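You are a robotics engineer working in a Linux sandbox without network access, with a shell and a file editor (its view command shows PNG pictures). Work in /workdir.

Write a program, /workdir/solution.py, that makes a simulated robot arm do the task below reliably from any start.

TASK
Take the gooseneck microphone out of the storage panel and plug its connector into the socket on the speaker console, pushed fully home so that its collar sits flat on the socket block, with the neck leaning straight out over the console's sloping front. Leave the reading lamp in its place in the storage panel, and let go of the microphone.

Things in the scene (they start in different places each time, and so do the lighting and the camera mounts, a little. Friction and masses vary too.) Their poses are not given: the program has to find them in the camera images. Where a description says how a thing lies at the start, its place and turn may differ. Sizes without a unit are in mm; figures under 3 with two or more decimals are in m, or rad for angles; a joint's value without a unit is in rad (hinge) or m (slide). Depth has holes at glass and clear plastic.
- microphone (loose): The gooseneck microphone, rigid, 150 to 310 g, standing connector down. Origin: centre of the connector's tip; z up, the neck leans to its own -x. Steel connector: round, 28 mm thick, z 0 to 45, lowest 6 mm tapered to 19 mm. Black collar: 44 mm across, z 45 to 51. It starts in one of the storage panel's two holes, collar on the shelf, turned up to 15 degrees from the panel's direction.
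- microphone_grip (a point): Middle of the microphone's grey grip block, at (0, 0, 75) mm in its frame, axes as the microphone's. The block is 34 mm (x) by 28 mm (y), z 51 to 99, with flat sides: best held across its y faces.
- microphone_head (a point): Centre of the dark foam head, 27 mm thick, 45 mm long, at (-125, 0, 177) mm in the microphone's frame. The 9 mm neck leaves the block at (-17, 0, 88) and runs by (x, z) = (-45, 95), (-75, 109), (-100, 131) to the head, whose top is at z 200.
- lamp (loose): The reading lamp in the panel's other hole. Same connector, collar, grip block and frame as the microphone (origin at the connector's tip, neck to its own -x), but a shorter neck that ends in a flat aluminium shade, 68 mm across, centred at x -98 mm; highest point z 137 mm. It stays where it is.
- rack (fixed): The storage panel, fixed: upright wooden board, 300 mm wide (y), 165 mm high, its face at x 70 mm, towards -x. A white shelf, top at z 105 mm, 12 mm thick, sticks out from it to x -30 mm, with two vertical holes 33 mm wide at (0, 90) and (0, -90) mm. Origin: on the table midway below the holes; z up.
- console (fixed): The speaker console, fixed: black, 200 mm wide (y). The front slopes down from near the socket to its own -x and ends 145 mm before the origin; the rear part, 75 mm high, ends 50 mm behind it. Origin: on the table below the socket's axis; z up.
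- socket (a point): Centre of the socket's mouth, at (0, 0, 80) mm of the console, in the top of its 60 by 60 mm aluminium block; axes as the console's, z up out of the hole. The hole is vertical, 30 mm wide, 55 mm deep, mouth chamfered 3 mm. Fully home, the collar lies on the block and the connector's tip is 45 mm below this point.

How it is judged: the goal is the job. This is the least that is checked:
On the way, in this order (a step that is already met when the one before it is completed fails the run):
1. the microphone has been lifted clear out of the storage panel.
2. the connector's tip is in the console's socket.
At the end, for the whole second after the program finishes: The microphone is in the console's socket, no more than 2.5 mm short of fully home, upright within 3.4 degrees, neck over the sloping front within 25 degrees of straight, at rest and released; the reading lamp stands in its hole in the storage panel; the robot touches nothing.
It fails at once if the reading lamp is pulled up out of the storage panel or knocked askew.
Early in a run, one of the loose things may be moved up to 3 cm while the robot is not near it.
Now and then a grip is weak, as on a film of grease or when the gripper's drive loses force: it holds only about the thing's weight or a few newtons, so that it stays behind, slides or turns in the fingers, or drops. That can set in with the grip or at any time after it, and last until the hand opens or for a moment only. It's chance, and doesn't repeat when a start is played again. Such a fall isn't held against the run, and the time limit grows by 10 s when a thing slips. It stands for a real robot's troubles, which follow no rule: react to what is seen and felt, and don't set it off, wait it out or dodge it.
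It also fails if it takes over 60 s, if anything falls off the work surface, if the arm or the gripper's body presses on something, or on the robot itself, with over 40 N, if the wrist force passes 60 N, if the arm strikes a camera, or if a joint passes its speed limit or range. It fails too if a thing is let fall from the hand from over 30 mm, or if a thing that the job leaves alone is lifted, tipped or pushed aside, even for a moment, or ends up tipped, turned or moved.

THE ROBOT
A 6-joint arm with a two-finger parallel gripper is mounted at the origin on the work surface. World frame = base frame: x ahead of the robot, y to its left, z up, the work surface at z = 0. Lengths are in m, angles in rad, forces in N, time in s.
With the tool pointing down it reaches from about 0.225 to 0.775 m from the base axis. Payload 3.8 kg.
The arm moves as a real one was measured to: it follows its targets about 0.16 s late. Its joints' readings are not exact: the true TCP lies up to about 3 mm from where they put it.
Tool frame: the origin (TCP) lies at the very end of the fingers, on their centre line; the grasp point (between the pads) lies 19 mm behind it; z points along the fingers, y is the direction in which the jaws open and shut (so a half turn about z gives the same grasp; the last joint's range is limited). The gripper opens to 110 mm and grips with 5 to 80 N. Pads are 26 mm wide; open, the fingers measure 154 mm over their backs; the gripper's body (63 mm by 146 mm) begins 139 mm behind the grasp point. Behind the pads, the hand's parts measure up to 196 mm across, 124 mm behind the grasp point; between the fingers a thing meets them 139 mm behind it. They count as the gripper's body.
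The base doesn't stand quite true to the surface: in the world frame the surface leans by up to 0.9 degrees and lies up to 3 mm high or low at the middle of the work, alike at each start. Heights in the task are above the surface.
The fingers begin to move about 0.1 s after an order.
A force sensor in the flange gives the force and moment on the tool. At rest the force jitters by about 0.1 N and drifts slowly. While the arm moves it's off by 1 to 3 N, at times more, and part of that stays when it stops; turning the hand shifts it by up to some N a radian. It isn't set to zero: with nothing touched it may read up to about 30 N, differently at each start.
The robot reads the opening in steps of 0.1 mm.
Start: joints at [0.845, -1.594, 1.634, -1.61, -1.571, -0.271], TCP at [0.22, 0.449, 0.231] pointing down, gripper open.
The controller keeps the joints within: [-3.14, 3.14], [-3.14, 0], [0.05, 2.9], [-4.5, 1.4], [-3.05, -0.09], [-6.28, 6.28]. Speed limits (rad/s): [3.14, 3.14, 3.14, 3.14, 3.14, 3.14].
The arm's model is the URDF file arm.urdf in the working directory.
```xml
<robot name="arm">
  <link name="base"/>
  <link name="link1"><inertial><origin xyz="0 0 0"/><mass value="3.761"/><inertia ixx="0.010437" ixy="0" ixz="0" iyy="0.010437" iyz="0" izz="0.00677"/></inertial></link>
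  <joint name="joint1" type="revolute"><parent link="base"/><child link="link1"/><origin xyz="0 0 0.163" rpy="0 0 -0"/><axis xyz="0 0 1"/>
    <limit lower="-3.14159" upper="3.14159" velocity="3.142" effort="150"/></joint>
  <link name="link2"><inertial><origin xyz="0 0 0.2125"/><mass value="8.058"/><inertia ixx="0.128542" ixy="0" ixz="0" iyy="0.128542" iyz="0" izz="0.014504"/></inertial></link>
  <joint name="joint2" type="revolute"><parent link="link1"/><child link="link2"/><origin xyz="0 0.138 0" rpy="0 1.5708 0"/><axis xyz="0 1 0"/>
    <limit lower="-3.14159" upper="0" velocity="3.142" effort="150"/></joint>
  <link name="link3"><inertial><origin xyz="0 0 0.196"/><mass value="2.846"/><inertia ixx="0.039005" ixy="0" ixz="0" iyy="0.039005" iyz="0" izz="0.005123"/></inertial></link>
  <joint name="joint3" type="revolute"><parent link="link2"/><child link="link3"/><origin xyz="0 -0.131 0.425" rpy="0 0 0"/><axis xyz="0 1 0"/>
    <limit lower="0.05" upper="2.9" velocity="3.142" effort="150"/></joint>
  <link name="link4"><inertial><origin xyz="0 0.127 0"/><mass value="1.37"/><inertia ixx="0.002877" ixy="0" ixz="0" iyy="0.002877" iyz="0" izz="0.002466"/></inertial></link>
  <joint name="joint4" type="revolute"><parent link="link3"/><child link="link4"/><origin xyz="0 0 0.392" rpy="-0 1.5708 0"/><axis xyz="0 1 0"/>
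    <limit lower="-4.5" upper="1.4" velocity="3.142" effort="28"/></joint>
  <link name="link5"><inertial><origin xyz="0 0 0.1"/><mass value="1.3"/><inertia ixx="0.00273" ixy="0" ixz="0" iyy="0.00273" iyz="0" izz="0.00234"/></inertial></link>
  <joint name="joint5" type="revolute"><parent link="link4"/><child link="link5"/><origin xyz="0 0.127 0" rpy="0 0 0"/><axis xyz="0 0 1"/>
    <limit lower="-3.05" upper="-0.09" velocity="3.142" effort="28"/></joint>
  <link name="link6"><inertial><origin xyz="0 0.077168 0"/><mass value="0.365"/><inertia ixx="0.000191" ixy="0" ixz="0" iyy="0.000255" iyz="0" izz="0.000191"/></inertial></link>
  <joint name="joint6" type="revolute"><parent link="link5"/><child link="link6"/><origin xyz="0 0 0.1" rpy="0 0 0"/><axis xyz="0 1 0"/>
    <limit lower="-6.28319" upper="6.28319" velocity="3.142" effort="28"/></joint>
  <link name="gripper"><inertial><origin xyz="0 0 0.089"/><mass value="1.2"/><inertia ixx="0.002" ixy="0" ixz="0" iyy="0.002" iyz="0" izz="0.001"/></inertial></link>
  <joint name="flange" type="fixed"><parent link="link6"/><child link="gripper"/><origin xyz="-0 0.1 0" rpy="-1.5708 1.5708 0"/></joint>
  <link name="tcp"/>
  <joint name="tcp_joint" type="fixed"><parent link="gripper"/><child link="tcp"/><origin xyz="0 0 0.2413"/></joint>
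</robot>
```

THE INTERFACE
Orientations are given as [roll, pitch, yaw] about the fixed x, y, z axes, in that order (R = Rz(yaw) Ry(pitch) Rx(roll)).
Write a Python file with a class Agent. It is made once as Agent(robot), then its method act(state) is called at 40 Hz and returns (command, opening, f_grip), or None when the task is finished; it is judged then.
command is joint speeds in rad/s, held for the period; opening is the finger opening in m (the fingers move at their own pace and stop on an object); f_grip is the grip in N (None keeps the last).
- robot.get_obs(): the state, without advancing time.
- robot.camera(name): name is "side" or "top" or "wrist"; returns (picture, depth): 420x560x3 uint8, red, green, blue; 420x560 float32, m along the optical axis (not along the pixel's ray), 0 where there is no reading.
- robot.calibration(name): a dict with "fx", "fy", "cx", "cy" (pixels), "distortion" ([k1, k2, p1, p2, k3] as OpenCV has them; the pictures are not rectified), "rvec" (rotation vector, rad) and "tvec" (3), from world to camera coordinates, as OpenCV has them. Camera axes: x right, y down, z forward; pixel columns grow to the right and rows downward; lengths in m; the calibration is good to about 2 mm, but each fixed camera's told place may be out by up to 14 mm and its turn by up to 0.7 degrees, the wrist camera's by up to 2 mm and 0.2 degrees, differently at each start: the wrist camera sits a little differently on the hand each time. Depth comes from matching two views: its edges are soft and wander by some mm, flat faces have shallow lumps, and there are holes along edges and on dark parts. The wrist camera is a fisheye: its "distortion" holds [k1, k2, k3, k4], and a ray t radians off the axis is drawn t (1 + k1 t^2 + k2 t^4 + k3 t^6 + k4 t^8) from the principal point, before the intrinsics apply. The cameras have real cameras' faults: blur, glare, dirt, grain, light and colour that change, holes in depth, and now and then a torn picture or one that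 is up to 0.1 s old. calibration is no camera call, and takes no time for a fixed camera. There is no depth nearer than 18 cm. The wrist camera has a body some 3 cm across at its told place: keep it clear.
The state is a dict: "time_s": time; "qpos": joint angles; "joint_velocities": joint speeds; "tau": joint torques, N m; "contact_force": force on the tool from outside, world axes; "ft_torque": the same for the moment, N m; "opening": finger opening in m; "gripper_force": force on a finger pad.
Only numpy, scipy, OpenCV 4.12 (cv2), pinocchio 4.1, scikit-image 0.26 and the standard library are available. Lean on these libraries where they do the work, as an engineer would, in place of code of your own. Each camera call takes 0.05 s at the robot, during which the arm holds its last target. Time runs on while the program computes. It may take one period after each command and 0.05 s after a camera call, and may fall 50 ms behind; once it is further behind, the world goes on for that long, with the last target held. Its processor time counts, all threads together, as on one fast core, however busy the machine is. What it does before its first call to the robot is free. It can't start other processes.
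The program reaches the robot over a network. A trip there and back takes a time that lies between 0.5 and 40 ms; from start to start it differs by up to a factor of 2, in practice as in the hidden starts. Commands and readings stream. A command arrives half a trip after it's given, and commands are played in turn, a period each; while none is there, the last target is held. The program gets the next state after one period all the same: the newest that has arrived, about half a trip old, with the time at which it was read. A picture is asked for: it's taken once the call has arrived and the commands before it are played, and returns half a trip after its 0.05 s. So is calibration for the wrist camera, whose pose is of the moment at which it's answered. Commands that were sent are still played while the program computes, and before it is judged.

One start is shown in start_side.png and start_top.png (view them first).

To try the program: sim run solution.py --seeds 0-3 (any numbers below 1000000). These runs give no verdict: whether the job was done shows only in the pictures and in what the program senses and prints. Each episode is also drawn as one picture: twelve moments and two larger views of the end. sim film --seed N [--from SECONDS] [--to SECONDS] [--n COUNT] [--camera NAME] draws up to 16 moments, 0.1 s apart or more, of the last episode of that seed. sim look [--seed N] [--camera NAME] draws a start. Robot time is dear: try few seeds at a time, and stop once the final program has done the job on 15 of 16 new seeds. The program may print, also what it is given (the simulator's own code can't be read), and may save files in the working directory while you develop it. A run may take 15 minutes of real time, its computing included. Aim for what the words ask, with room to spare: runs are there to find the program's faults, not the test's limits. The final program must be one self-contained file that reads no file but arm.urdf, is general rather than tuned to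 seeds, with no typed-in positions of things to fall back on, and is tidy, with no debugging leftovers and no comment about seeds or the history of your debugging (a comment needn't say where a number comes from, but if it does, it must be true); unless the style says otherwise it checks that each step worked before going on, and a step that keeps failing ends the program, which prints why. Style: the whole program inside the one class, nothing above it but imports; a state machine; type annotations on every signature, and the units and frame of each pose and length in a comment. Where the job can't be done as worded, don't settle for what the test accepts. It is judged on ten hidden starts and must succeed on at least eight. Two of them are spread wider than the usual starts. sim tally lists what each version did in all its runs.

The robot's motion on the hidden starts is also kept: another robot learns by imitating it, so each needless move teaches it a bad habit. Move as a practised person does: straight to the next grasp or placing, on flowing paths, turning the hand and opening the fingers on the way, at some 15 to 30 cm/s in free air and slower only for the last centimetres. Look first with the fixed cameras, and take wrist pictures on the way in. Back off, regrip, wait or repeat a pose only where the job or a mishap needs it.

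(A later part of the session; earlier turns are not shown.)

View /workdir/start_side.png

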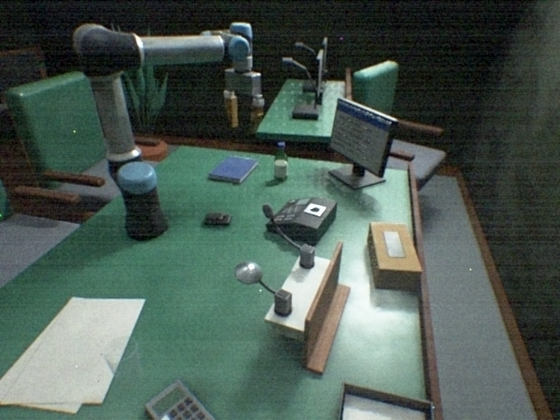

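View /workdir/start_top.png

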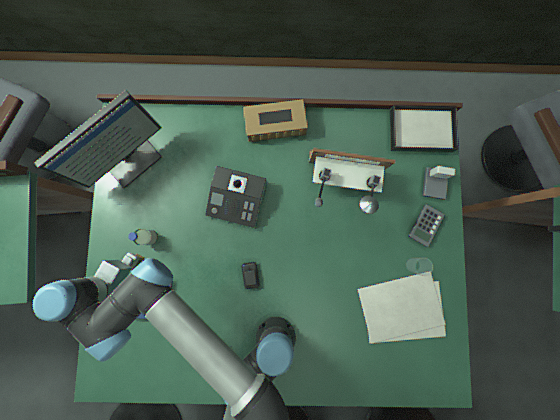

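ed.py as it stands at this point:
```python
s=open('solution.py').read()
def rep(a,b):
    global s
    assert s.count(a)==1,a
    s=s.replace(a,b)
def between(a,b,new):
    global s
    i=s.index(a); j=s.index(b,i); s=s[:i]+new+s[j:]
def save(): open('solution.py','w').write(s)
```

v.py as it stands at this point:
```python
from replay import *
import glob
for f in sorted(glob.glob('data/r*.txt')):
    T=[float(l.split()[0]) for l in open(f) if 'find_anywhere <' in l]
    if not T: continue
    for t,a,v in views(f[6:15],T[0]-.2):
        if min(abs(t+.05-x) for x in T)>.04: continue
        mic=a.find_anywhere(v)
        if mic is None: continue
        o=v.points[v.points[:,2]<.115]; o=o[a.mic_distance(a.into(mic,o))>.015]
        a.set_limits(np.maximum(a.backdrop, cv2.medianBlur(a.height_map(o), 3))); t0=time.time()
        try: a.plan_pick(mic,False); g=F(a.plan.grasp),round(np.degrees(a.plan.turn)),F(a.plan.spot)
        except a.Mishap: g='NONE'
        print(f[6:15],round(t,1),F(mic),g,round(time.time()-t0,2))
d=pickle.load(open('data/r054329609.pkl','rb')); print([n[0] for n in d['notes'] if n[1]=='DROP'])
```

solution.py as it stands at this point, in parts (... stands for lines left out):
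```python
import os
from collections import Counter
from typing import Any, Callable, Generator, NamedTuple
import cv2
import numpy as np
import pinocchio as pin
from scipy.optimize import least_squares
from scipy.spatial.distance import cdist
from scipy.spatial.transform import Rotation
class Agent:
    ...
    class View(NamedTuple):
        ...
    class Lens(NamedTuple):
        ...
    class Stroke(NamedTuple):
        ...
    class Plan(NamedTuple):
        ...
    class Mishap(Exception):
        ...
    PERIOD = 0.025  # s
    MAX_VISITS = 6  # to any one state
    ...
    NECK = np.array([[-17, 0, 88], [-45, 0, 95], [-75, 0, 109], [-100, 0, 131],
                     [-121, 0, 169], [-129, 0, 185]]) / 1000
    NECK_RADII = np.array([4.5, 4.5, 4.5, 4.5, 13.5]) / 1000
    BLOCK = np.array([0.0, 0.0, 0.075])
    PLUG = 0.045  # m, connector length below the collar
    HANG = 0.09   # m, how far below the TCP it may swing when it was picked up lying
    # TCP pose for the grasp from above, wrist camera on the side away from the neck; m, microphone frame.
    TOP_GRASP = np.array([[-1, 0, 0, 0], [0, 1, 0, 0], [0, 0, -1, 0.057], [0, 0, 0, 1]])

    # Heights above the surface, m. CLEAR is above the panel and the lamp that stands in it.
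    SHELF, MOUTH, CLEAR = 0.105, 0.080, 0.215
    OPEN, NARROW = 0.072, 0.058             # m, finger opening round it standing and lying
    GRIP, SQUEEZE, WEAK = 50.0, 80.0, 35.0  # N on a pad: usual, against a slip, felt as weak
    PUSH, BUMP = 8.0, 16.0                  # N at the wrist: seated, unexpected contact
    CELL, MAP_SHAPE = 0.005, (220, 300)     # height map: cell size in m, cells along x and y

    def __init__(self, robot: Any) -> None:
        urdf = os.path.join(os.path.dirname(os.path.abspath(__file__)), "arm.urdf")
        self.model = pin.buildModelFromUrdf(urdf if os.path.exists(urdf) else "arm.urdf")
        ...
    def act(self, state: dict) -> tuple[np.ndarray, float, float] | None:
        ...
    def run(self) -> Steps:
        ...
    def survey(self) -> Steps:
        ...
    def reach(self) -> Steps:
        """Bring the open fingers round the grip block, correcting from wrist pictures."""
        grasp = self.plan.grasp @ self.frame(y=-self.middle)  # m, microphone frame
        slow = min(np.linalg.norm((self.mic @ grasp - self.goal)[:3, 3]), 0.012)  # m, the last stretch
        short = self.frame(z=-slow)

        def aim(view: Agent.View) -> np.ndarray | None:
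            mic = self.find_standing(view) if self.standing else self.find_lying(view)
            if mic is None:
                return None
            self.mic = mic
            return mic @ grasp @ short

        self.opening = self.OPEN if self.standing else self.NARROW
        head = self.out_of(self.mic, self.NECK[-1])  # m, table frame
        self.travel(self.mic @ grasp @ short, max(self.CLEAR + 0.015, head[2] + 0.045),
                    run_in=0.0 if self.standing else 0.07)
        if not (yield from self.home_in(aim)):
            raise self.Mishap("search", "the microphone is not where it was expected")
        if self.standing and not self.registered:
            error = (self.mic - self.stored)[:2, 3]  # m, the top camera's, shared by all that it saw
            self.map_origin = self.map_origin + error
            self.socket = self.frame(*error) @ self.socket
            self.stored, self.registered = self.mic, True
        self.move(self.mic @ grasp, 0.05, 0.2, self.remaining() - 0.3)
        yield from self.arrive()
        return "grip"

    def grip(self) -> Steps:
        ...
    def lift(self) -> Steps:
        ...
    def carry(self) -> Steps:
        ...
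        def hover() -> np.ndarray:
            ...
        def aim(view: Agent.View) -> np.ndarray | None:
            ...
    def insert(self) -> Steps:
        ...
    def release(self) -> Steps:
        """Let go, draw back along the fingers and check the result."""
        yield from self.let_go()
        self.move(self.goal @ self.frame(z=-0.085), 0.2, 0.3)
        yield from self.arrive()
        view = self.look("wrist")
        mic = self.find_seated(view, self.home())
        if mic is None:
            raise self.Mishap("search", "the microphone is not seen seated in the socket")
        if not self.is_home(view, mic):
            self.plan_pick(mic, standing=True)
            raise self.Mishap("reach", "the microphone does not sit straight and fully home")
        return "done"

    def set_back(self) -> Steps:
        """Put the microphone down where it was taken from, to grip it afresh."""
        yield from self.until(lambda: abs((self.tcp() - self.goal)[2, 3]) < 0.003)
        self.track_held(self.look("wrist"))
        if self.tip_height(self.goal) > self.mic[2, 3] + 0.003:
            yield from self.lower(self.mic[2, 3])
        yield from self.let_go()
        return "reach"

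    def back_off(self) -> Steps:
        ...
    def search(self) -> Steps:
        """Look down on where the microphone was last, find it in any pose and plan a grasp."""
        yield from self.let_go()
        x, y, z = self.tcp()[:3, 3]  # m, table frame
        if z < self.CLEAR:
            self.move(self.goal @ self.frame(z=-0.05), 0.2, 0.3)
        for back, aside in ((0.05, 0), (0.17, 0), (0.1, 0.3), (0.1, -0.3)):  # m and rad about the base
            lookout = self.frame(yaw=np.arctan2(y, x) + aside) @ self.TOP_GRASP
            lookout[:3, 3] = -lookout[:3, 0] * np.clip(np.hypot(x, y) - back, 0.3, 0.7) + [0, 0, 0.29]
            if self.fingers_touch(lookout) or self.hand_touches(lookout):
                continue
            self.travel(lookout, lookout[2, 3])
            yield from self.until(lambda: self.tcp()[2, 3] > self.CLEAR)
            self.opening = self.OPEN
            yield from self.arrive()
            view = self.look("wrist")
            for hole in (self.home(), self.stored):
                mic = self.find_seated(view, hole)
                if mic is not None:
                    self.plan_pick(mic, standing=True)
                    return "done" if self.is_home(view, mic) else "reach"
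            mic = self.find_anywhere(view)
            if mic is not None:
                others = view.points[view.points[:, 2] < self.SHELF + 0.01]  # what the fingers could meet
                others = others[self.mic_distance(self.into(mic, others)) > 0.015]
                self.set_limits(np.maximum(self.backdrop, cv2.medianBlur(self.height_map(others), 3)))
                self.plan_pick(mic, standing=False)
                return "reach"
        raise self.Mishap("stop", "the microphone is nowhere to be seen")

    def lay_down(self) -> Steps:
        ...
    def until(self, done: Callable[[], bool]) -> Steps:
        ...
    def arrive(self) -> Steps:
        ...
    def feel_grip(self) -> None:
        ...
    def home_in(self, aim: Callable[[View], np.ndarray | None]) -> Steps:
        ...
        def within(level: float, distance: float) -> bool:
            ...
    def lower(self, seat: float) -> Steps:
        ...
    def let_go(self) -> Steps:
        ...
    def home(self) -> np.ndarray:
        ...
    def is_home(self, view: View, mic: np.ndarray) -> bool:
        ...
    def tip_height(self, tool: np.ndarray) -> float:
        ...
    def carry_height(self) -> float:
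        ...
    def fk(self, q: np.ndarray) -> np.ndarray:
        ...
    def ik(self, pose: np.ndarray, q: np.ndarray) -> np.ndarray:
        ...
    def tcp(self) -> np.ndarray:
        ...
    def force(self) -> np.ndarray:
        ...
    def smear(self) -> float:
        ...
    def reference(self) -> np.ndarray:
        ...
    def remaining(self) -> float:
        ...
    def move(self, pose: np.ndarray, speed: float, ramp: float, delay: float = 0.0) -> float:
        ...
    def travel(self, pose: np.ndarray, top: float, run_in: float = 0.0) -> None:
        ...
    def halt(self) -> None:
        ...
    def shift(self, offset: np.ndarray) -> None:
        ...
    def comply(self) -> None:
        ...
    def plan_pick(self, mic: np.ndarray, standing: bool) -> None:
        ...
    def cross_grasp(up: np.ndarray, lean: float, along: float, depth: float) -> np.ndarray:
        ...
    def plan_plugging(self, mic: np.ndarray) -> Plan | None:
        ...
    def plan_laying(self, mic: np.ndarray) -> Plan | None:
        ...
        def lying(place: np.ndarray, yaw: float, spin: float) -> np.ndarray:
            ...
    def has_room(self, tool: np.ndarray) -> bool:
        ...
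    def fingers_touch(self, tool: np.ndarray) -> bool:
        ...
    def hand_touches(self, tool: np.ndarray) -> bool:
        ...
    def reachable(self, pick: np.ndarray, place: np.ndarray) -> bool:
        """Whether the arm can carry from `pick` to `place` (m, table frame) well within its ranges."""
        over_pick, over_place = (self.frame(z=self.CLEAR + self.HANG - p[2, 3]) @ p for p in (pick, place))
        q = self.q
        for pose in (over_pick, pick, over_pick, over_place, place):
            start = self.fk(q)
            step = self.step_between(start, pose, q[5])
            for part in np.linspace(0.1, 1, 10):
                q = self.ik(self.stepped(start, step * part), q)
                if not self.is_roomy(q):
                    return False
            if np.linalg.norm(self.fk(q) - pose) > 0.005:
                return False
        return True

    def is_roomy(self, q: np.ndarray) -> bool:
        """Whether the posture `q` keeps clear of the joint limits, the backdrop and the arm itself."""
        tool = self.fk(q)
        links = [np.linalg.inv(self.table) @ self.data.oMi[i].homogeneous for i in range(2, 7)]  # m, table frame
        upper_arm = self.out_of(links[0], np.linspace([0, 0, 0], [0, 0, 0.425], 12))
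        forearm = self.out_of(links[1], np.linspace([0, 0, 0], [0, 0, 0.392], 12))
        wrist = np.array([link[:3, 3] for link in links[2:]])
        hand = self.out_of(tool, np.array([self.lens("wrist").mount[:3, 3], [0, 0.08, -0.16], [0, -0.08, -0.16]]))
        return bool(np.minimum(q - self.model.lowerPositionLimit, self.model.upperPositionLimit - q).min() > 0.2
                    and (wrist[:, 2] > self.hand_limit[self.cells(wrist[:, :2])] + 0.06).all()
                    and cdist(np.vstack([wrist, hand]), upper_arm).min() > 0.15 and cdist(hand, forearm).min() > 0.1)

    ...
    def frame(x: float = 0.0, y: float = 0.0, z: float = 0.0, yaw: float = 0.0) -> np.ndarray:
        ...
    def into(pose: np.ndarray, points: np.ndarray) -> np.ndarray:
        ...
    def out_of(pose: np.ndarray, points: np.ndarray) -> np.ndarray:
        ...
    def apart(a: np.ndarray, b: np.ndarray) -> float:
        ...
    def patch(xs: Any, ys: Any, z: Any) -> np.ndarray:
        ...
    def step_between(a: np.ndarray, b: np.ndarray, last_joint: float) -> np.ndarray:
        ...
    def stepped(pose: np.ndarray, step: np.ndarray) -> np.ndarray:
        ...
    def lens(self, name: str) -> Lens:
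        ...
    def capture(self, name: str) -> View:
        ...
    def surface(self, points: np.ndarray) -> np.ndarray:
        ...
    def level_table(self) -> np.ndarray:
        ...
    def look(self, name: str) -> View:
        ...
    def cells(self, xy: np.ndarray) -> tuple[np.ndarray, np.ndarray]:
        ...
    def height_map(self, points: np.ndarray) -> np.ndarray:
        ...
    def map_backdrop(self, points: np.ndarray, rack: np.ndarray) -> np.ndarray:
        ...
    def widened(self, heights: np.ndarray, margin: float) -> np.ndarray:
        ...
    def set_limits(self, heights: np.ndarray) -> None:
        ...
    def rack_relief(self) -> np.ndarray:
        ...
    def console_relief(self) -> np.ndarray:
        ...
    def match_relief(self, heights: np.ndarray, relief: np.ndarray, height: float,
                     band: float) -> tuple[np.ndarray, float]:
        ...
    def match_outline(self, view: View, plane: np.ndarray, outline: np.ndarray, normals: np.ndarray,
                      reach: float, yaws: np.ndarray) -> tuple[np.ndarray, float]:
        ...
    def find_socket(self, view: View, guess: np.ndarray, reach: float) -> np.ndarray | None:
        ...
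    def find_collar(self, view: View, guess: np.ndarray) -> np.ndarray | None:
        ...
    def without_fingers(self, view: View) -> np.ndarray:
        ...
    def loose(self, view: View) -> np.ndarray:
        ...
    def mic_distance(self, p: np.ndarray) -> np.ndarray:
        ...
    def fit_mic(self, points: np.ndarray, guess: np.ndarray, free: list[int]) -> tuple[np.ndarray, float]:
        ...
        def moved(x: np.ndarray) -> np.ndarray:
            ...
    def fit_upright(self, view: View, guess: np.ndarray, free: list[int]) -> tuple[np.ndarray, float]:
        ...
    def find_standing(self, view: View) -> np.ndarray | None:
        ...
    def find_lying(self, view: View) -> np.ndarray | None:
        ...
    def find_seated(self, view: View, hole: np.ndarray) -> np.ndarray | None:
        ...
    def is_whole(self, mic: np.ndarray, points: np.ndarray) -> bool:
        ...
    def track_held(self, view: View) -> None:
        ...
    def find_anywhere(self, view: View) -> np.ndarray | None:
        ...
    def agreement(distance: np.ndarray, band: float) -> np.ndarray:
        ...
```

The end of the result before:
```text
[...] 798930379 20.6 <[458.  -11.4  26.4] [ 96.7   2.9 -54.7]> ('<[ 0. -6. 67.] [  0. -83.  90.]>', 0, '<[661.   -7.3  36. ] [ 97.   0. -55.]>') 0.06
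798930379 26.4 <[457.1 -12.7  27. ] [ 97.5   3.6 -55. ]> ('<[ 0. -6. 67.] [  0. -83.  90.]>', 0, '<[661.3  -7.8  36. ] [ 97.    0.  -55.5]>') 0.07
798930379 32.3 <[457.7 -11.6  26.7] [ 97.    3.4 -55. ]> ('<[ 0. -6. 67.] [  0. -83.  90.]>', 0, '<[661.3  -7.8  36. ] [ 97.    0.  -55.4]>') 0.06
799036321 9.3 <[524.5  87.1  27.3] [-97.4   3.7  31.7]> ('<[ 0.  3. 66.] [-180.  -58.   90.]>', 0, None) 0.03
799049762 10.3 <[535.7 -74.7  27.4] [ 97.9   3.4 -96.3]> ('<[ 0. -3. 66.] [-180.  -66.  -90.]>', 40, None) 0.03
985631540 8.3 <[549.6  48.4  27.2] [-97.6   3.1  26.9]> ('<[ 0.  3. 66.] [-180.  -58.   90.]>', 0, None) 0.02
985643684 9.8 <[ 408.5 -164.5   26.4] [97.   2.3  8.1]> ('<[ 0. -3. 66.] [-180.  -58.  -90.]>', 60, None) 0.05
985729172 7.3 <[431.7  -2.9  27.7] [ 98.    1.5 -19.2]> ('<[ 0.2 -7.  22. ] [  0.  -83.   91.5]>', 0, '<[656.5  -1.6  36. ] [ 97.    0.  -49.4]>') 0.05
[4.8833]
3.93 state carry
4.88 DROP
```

```bash
cd /workdir; cat > drop2.py <<'E'
def DROP(s,c):
    if s.t_drop is None and s.cur=='carry' and s.clock-s.t_state>.92: s.t_drop=s.clock; s.note('DROP')
    if s.t_drop is not None and s.clock-s.t_drop<.15: return c[0],.031,c[2]
    return c
E
cat > drop3.py <<'E'
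def DROP(s,c):
    if s.t_drop is None and s.cur=='lift': s.t_drop=s.clock; s.note('DROP')
    if s.t_drop is not None and s.clock-s.t_drop<.5: return c[0],.031,c[2]
    return c
_act=Agent.act
def _a(s,st):
    if s.t_drop is not None and s.clock-s.t_drop<.9: st=dict(st,gripper_force=50.)
    return _act(s,st)
Agent.act=_a
E
cat solution.py devtail.py drop2.py > devdrop.py; sim run devdrop.py --seeds 25 ; cat solution.py devtail.py drop3.py > devdrop3.py; sim run devdrop3.py --seeds 28; cat solution.py devtail.py drop.py > devdrop.py; sim run devdrop.py --seeds 29-30
```

```text
seed 25: ran (22.88 s, 0.65 s of it while the program computed)
  peaks (forces smoothed over 0.04 s; joint_speed as a share of its limit): {'wrist_N': 9.56, 'joint_speed': 0.65}
  printed:
    5.3 s: the microphone slipped out of the fingers
    18.2 s: the microphone is not seen seated in the socket
    The microphone is plugged in.
    tag 236447745
    survey@0.0 reach@0.1 grip@3.0 lift@3.3 carry@4.0 WEAK1@5.0 search@5.3 WEAK0@5.3 reach@7.0 grip@10.4 lift@10.7 carry@12.0 insert@15.0 release@17.1 search@18.2
seed 25 drawn, picture: /workdir/pics/film_52_25.png
1 run
seed 28: ran (16.57 s, 0.36 s of it while the program computed)
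  peaks (forces smoothed over 0.04 s; joint_speed as a share of its limit): {'wrist_N': 11.15, 'joint_speed': 0.37}
  printed:
    3.9 s: the microphone slid in the fingers
    4.0 s: the microphone slipped out of the fingers
    The microphone is plugged in.
    tag 265988636
    survey@0.0 reach@0.1 grip@2.9 lift@3.3 set_back@3.9 search@4.0 reach@5.8 grip@8.0 lift@8.4 carry@9.1 insert@12.3 release@14.1
seed 28 drawn, picture: /workdir/pics/film_53_28.png
1 run
seed 29: stopped at 31.35 s: the arm or the gripper's body pressed on something with over 40 N (31.35 s, 1.02 s of it while the program computed)
  peaks (forces smoothed over 0.04 s; joint_speed as a share of its limit): {'wrist_N': 47.73, 'joint_speed': 0.63}
  printed:
    6.3 s: the microphone slipped out of the fingers
    30.9 s: the microphone is not seen seated in the socket
    31.3 s: the hand met something
seed 30: ran (23.7 s, 0.79 s of it while the program computed)
  peaks (forces smoothed over 0.04 s; joint_speed as a share of its limit): {'wrist_N': 9.11, 'joint_speed': 0.49}
  printed:
    5.6 s: the microphone slipped out of the fingers
    18.8 s: the microphone is not seen seated in the socket
    The microphone is plugged in.
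    tag 287671864
    survey@0.0 reach@0.1 grip@2.8 lift@3.2 carry@3.9 WEAK1@5.3 search@5.6 WEAK0@5.6 reach@7.3 grip@11.5 lift@11.8 carry@13.1 insert@15.7 release@17.8 search@18.8
seed 29 drawn, picture: /workdir/pics/film_55_29.png
seed 30 drawn, picture: /workdir/pics/film_55_30.png
2 run
```

```bash
cd /workdir; grep plan_pick data/r236447745.txt; sim film --seed 29 --from 26 --to 31.4 --n 8 --camera side;  sim film --seed 29 --from 29 --to 31.4 --n 6 --camera top
```

View /workdir/pics/film_55_29.png

```text
7.01 plan_pick <[ 0.  3. 66.] [-180.  -75.   90.]> 0.034 0 None
21.49 plan_pick <[ 0.  0. 57.] [180.  -0. 180.]> 0.028 0 None
picture: /workdir/pics/part_0_29.png
picture: /workdir/pics/part_1_29.png
```

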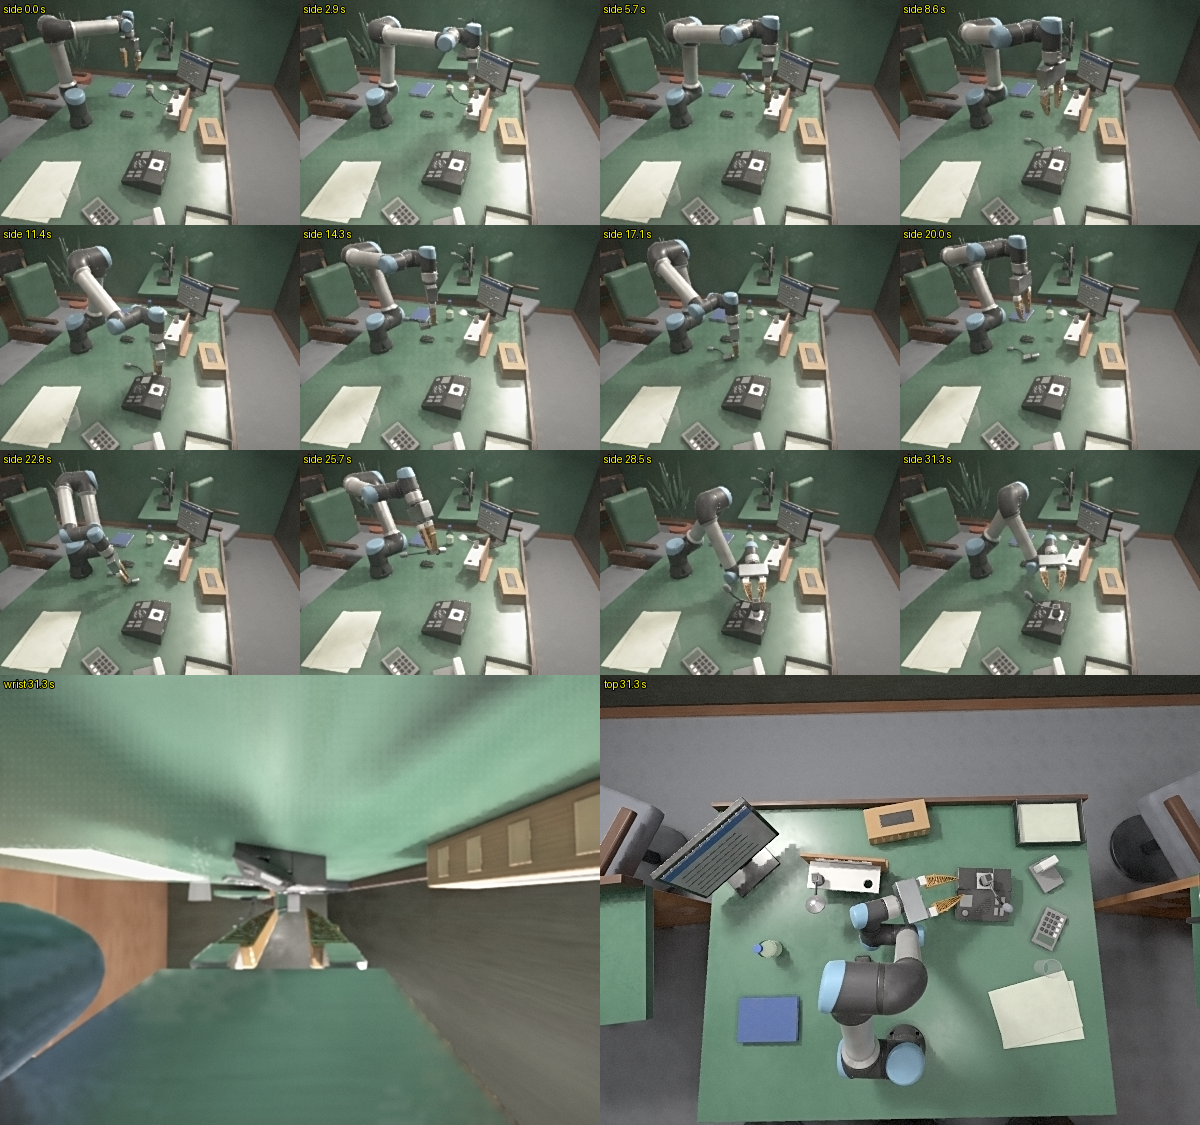

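```bash
cd /workdir; python3 - <<'E'
from ed import *
rep("""        yield from self.let_go()
        x, y, z = self.tcp()[:3, 3]  # m, table frame
        if z < self.CLEAR:
            self.move(self.goal @ self.frame(z=-0.05), 0.2, 0.3)
""","""        x, y, z = self.tcp()[:3, 3]  # m, table frame
        was_shut = self.opening == 0.0
        yield from self.let_go()
        if was_shut and z < self.CLEAR:
            self.move(self.goal @ self.frame(z=-0.05), 0.2, 0.3)
""")
rep("self.frame(z=-0.085), 0.2, 0.3)","self.frame(z=-self.RUN), 0.2, 0.3)")
rep("run_in=0.0 if self.standing else 0.07)","run_in=0.0 if self.standing else self.RUN - slow)")
rep("""    GRIP, SQUEEZE, WEAK""","""    RUN = 0.085                             # m, straight way in and out along the fingers
    GRIP, SQUEEZE, WEAK""")
rep("""        over_pick, over_place = (self.frame(z=self.CLEAR + self.HANG - p[2, 3]) @ p for p in (pick, place))
        q = self.q
        for pose in (over_pick, pick, over_pick, over_place, place):""","""        def over(pose: np.ndarray) -> np.ndarray:
            return self.frame(z=self.CLEAR + self.HANG - pose[2, 3]) @ pose

        q, back = self.q, self.frame(z=-self.RUN)
        for pose in (over(pick), pick @ back, pick, over(pick), over(place), place, place @ back, over(place @ back)):""")
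rep("""        return bool(np.minimum(q - self.model.lowerPositionLimit, self.model.upperPositionLimit - q).min() > 0.2
""","""        slack = np.minimum(q - self.model.lowerPositionLimit, self.model.upperPositionLimit - q)  # rad
        return bool((slack > [0.2, 0.2, 0.2, 0.2, 0.4, 0.2]).all()
""")
rep("+ 0.06).all()","+ 0.08).all()")
save()
E
python3 v.py | cut -c1-200;  cat solution.py devtail.py drop.py > devdrop.py; sim run devdrop.py --seeds 29;  sim run devdrop.py --seeds 31-32
```

```text
054329609 6.9 <[430.8 -11.4  25.2] [152.8  83.7 -54.2]> ('<[ 7.  -0.4 22. ] [  0.  -83.  177.1]>', 0, '<[ 640.7 -112.3   27.8] [-180.    83.   -56.9]>') 0.07
054329609 18.9 <[524.   -4.6  25.9] [173.   84.1  -5.1]> ('<[ 7.  0. 69.] [180. -72.   0.]>', 20, None) 0.03
054329609 30.6 <[567.1  33.2  26. ] [-165.2   83.7   44. ]> ('<[ 7.  0. 69.] [180. -72.   0.]>', 20, None) 0.03
054329609 42.2 <[609.6  43.7  25.8] [-151.8   83.6   58.9]> ('<[ 7.  0. 69.] [180. -72.   0.]>', 20, None) 0.03
101514673 9.3 <[532.1   3.   27.2] [-97.6   3.6  21.7]> ('<[ 0.  3. 66.] [-180.  -66.   90.]>', 20, None) 0.03
236447745 7.0 <[511.2 -58.6  27. ] [-97.3   2.9  65.2]> ('<[ 0.  3. 66.] [-180.  -75.   90.]>', 0, None) 0.02
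287671864 7.2 <[567.7  61.9  27. ] [97.5  3.  -5.7]> ('<[ 0. -3. 66.] [-180.  -58.  -90.]>', 0, None) 0.02
412138972 15.6 <[397.4 409.2  20.2] [  88.7   56.8 -149. ]> NONE 17.4
412220319 8.2 <[596.9 305.  102.5] [  97.8  -12.6 -153.4]> ('<[ 0. -6. 67.] [  0. -83.  90.]>', 0, '<[325.6  52.2  36. ] [97.   0.  88.3]>') 0.43
608499735 9.0 <[620.7  81.2  26.5] [-96.6   1.6 109.3]> ('<[-1.6  6.8 22. ] [  0.  -83.  -76.6]>', 0, '<[623.2  86.4  36. ] [-97.    0.   79.4]>') 0.07
608585647 8.5 <[358.  370.4  26.6] [ 96.5   0.9 -15.8]> ('<[ 0. -6. 67.] [  0. -83.  90.]>', 0, '<[281.8 372.2  36. ] [97.   0.  14.1]>') 0.08
608585688 8.7 <[615.1  80.   27.1] [ 97.7   1.3 -25.3]> ('<[ 0.2 -7.  22. ] [  0.  -83.   91.3]>', 0, '<[432.   67.2  36. ] [ 97.    0.  -25.5]>') 0.09
608585693 9.6 <[535.3  56.1  27.6] [-97.7   4.2  36.3]> ('<[ 0.5  7.  22. ] [-180.   -75.    85.8]>', 0, '<[668.4  20.7  36. ] [-97.    0.   66.8]>') 0.09
768380385 9.0 <[506.5  97.6  26.6] [96.9  2.7 13.1]> ('<[ 0. -6. 67.] [  0. -83.  90.]>', 0, '<[533.6 172.6  36. ] [97.   0.  12.8]>') 0.23
768476559 8.3 <[595.8 113.6  27.3] [-97.3   2.6  47.3]> ('<[ 0.3  7.  22. ] [  0.  -83.  -92.6]>', 0, '<[555.   -0.1  36. ] [-97.    0.   47.7]>') 0.06
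768498460 7.3 <[458.7 -39.7  27.6] [ 97.9   3.5 -62.7]> ('<[ 2.2 -6.6 22. ] [ -0.  -83.  108.5]>', 0, '<[674.3 -54.1  36. ] [ 97.    0.  -93.1]>') 0.19
768538114 12.0 <[ 503.9 -185.5   27.7] [ 98.1   3.9 -39.8]> ('<[ 0. -3. 66.] [-180.  -58.  -90.]>', 0, None) 0.02
798930379 8.7 <[457.7 -12.1  26.8] [ 97.2   3.2 -55. ]> ('<[ 0. -6. 67.] [  0. -83.  90.]>', 0, '<[661.3  -7.7  36. ] [ 97.    0.  -55.4]>') 0.08
798930379 14.7 <[458.7 -11.   27. ] [ 97.4   3.5 -54.6]> ('<[ 0. -6. 67.] [  0. -83.  90.]>', 0, '<[661.   -7.4  36. ] [ 97.    0.  -55.1]>') 0.08
798930379 20.6 <[458.  -11.4  26.4] [ 96.7   2.9 -54.7]> ('<[ 0. -6. 67.] [  0. -83.  90.]>', 0, '<[661.   -7.3  36. ] [ 97.   0. -55.]>') 0.08
798930379 26.4 <[457.1 -12.7  27. ] [ 97.5   3.6 -55. ]> ('<[ 0. -6. 67.] [  0. -83.  90.]>', 0, '<[661.3  -7.8  36. ] [ 97.    0.  -55.5]>') 0.07
798930379 32.3 <[457.7 -11.6  26.7] [ 97.    3.4 -55. ]> ('<[ 0. -6. 67.] [  0. -83.  90.]>', 0, '<[661.3  -7.8  36. ] [ 97.    0.  -55.4]>') 0.08
799036321 9.3 <[524.5  87.1  27.3] [-97.4   3.7  31.7]> ('<[ 0.  3. 66.] [-180.  -66.   90.]>', 20, None) 0.05
799049762 10.3 <[535.7 -74.7  27.4] [ 97.9   3.4 -96.3]> ('<[ 0. -3. 66.] [-180.  -66.  -90.]>', 100, None) 0.13
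985631540 8.3 <[549.6  48.4  27.2] [-97.6   3.1  26.9]> ('<[ 0.  3. 66.] [-180.  -66.   90.]>', 20, None) 0.07
985643684 9.8 <[ 408.5 -164.5   26.4] [97.   2.3  8.1]> ('<[ 0. -3. 66.] [-180.  -58.  -90.]>', 60, None) 0.08
985729172 7.3 <[431.7  -2.9  27.7] [ 98.    1.5 -19.2]> ('<[ 0.2 -7.  22. ] [  0.  -83.   91.5]>', 0, '<[656.5  -1.6  36. ] [ 97.    0.  -49.4]>') 0.07
[4.8833]
seed 29: ran (43.76 s, 1.39 s of it while the program computed)
  peaks (forces smoothed over 0.04 s; joint_speed as a share of its limit): {'wrist_N': 9.53, 'joint_speed': 0.54}
  printed:
    6.0 s: the microphone slipped out of the fingers
    31.1 s: the microphone is not seen seated in the socket
    The microphone is plugged in.
    tag 394635862
    survey@0.0 reach@0.1 grip@3.7 lift@4.0 carry@4.7 WEAK1@5.7 search@6.0 WEAK0@6.0 reach@7.7 grip@11.1 lift@11.4 lay_down@12.7 search@16.4 reach@19.7 grip@23.7 lift@24.0 carry@25.3 insert@28.0 release@30.1 search@31.1 reach@34.4 grip@36.6 lift@36.9 carry@37.7 insert@39.3 release@41.3
seed 29 drawn, picture: /workdir/pics/film_56_29.png
1 run
seed 31: ran (37.88 s, 1.07 s of it while the program computed)
  peaks (forces smoothed over 0.04 s; joint_speed as a share of its limit): {'wrist_N': 9.05, 'joint_speed': 0.5}
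  printed:
    7.5 s: the microphone slipped out of the fingers
    32.9 s: the microphone is not seen seated in the socket
    The microphone is plugged in.
    tag 446147832
    survey@0.0 reach@0.1 grip@4.8 lift@5.2 carry@5.9 WEAK1@7.2 search@7.5 WEAK0@7.5 reach@9.2 grip@13.2 lift@13.5 lay_down@14.8 search@18.4 reach@21.7 grip@25.5 lift@25.8 carry@27.1 insert@29.9 release@31.9 search@32.9
seed 32: ran (23.57 s, 0.57 s of it while the program computed)
  peaks (forces smoothed over 0.04 s; joint_speed as a share of its limit): {'wrist_N': 10.46, 'joint_speed': 0.42}
  printed:
    6.5 s: the microphone slipped out of the fingers
    18.9 s: the microphone is not seen seated in the socket
    The microphone is plugged in.
    tag 446147781
    survey@0.0 reach@0.1 grip@4.4 lift@4.7 carry@5.4 WEAK1@6.2 search@6.5 WEAK0@6.5 reach@8.2 grip@11.7 lift@12.0 carry@12.9 insert@15.8 release@17.9 search@18.9
seed 31 drawn, picture: /workdir/pics/film_58_31.png
seed 32 drawn, picture: /workdir/pics/film_58_32.png
2 run
```

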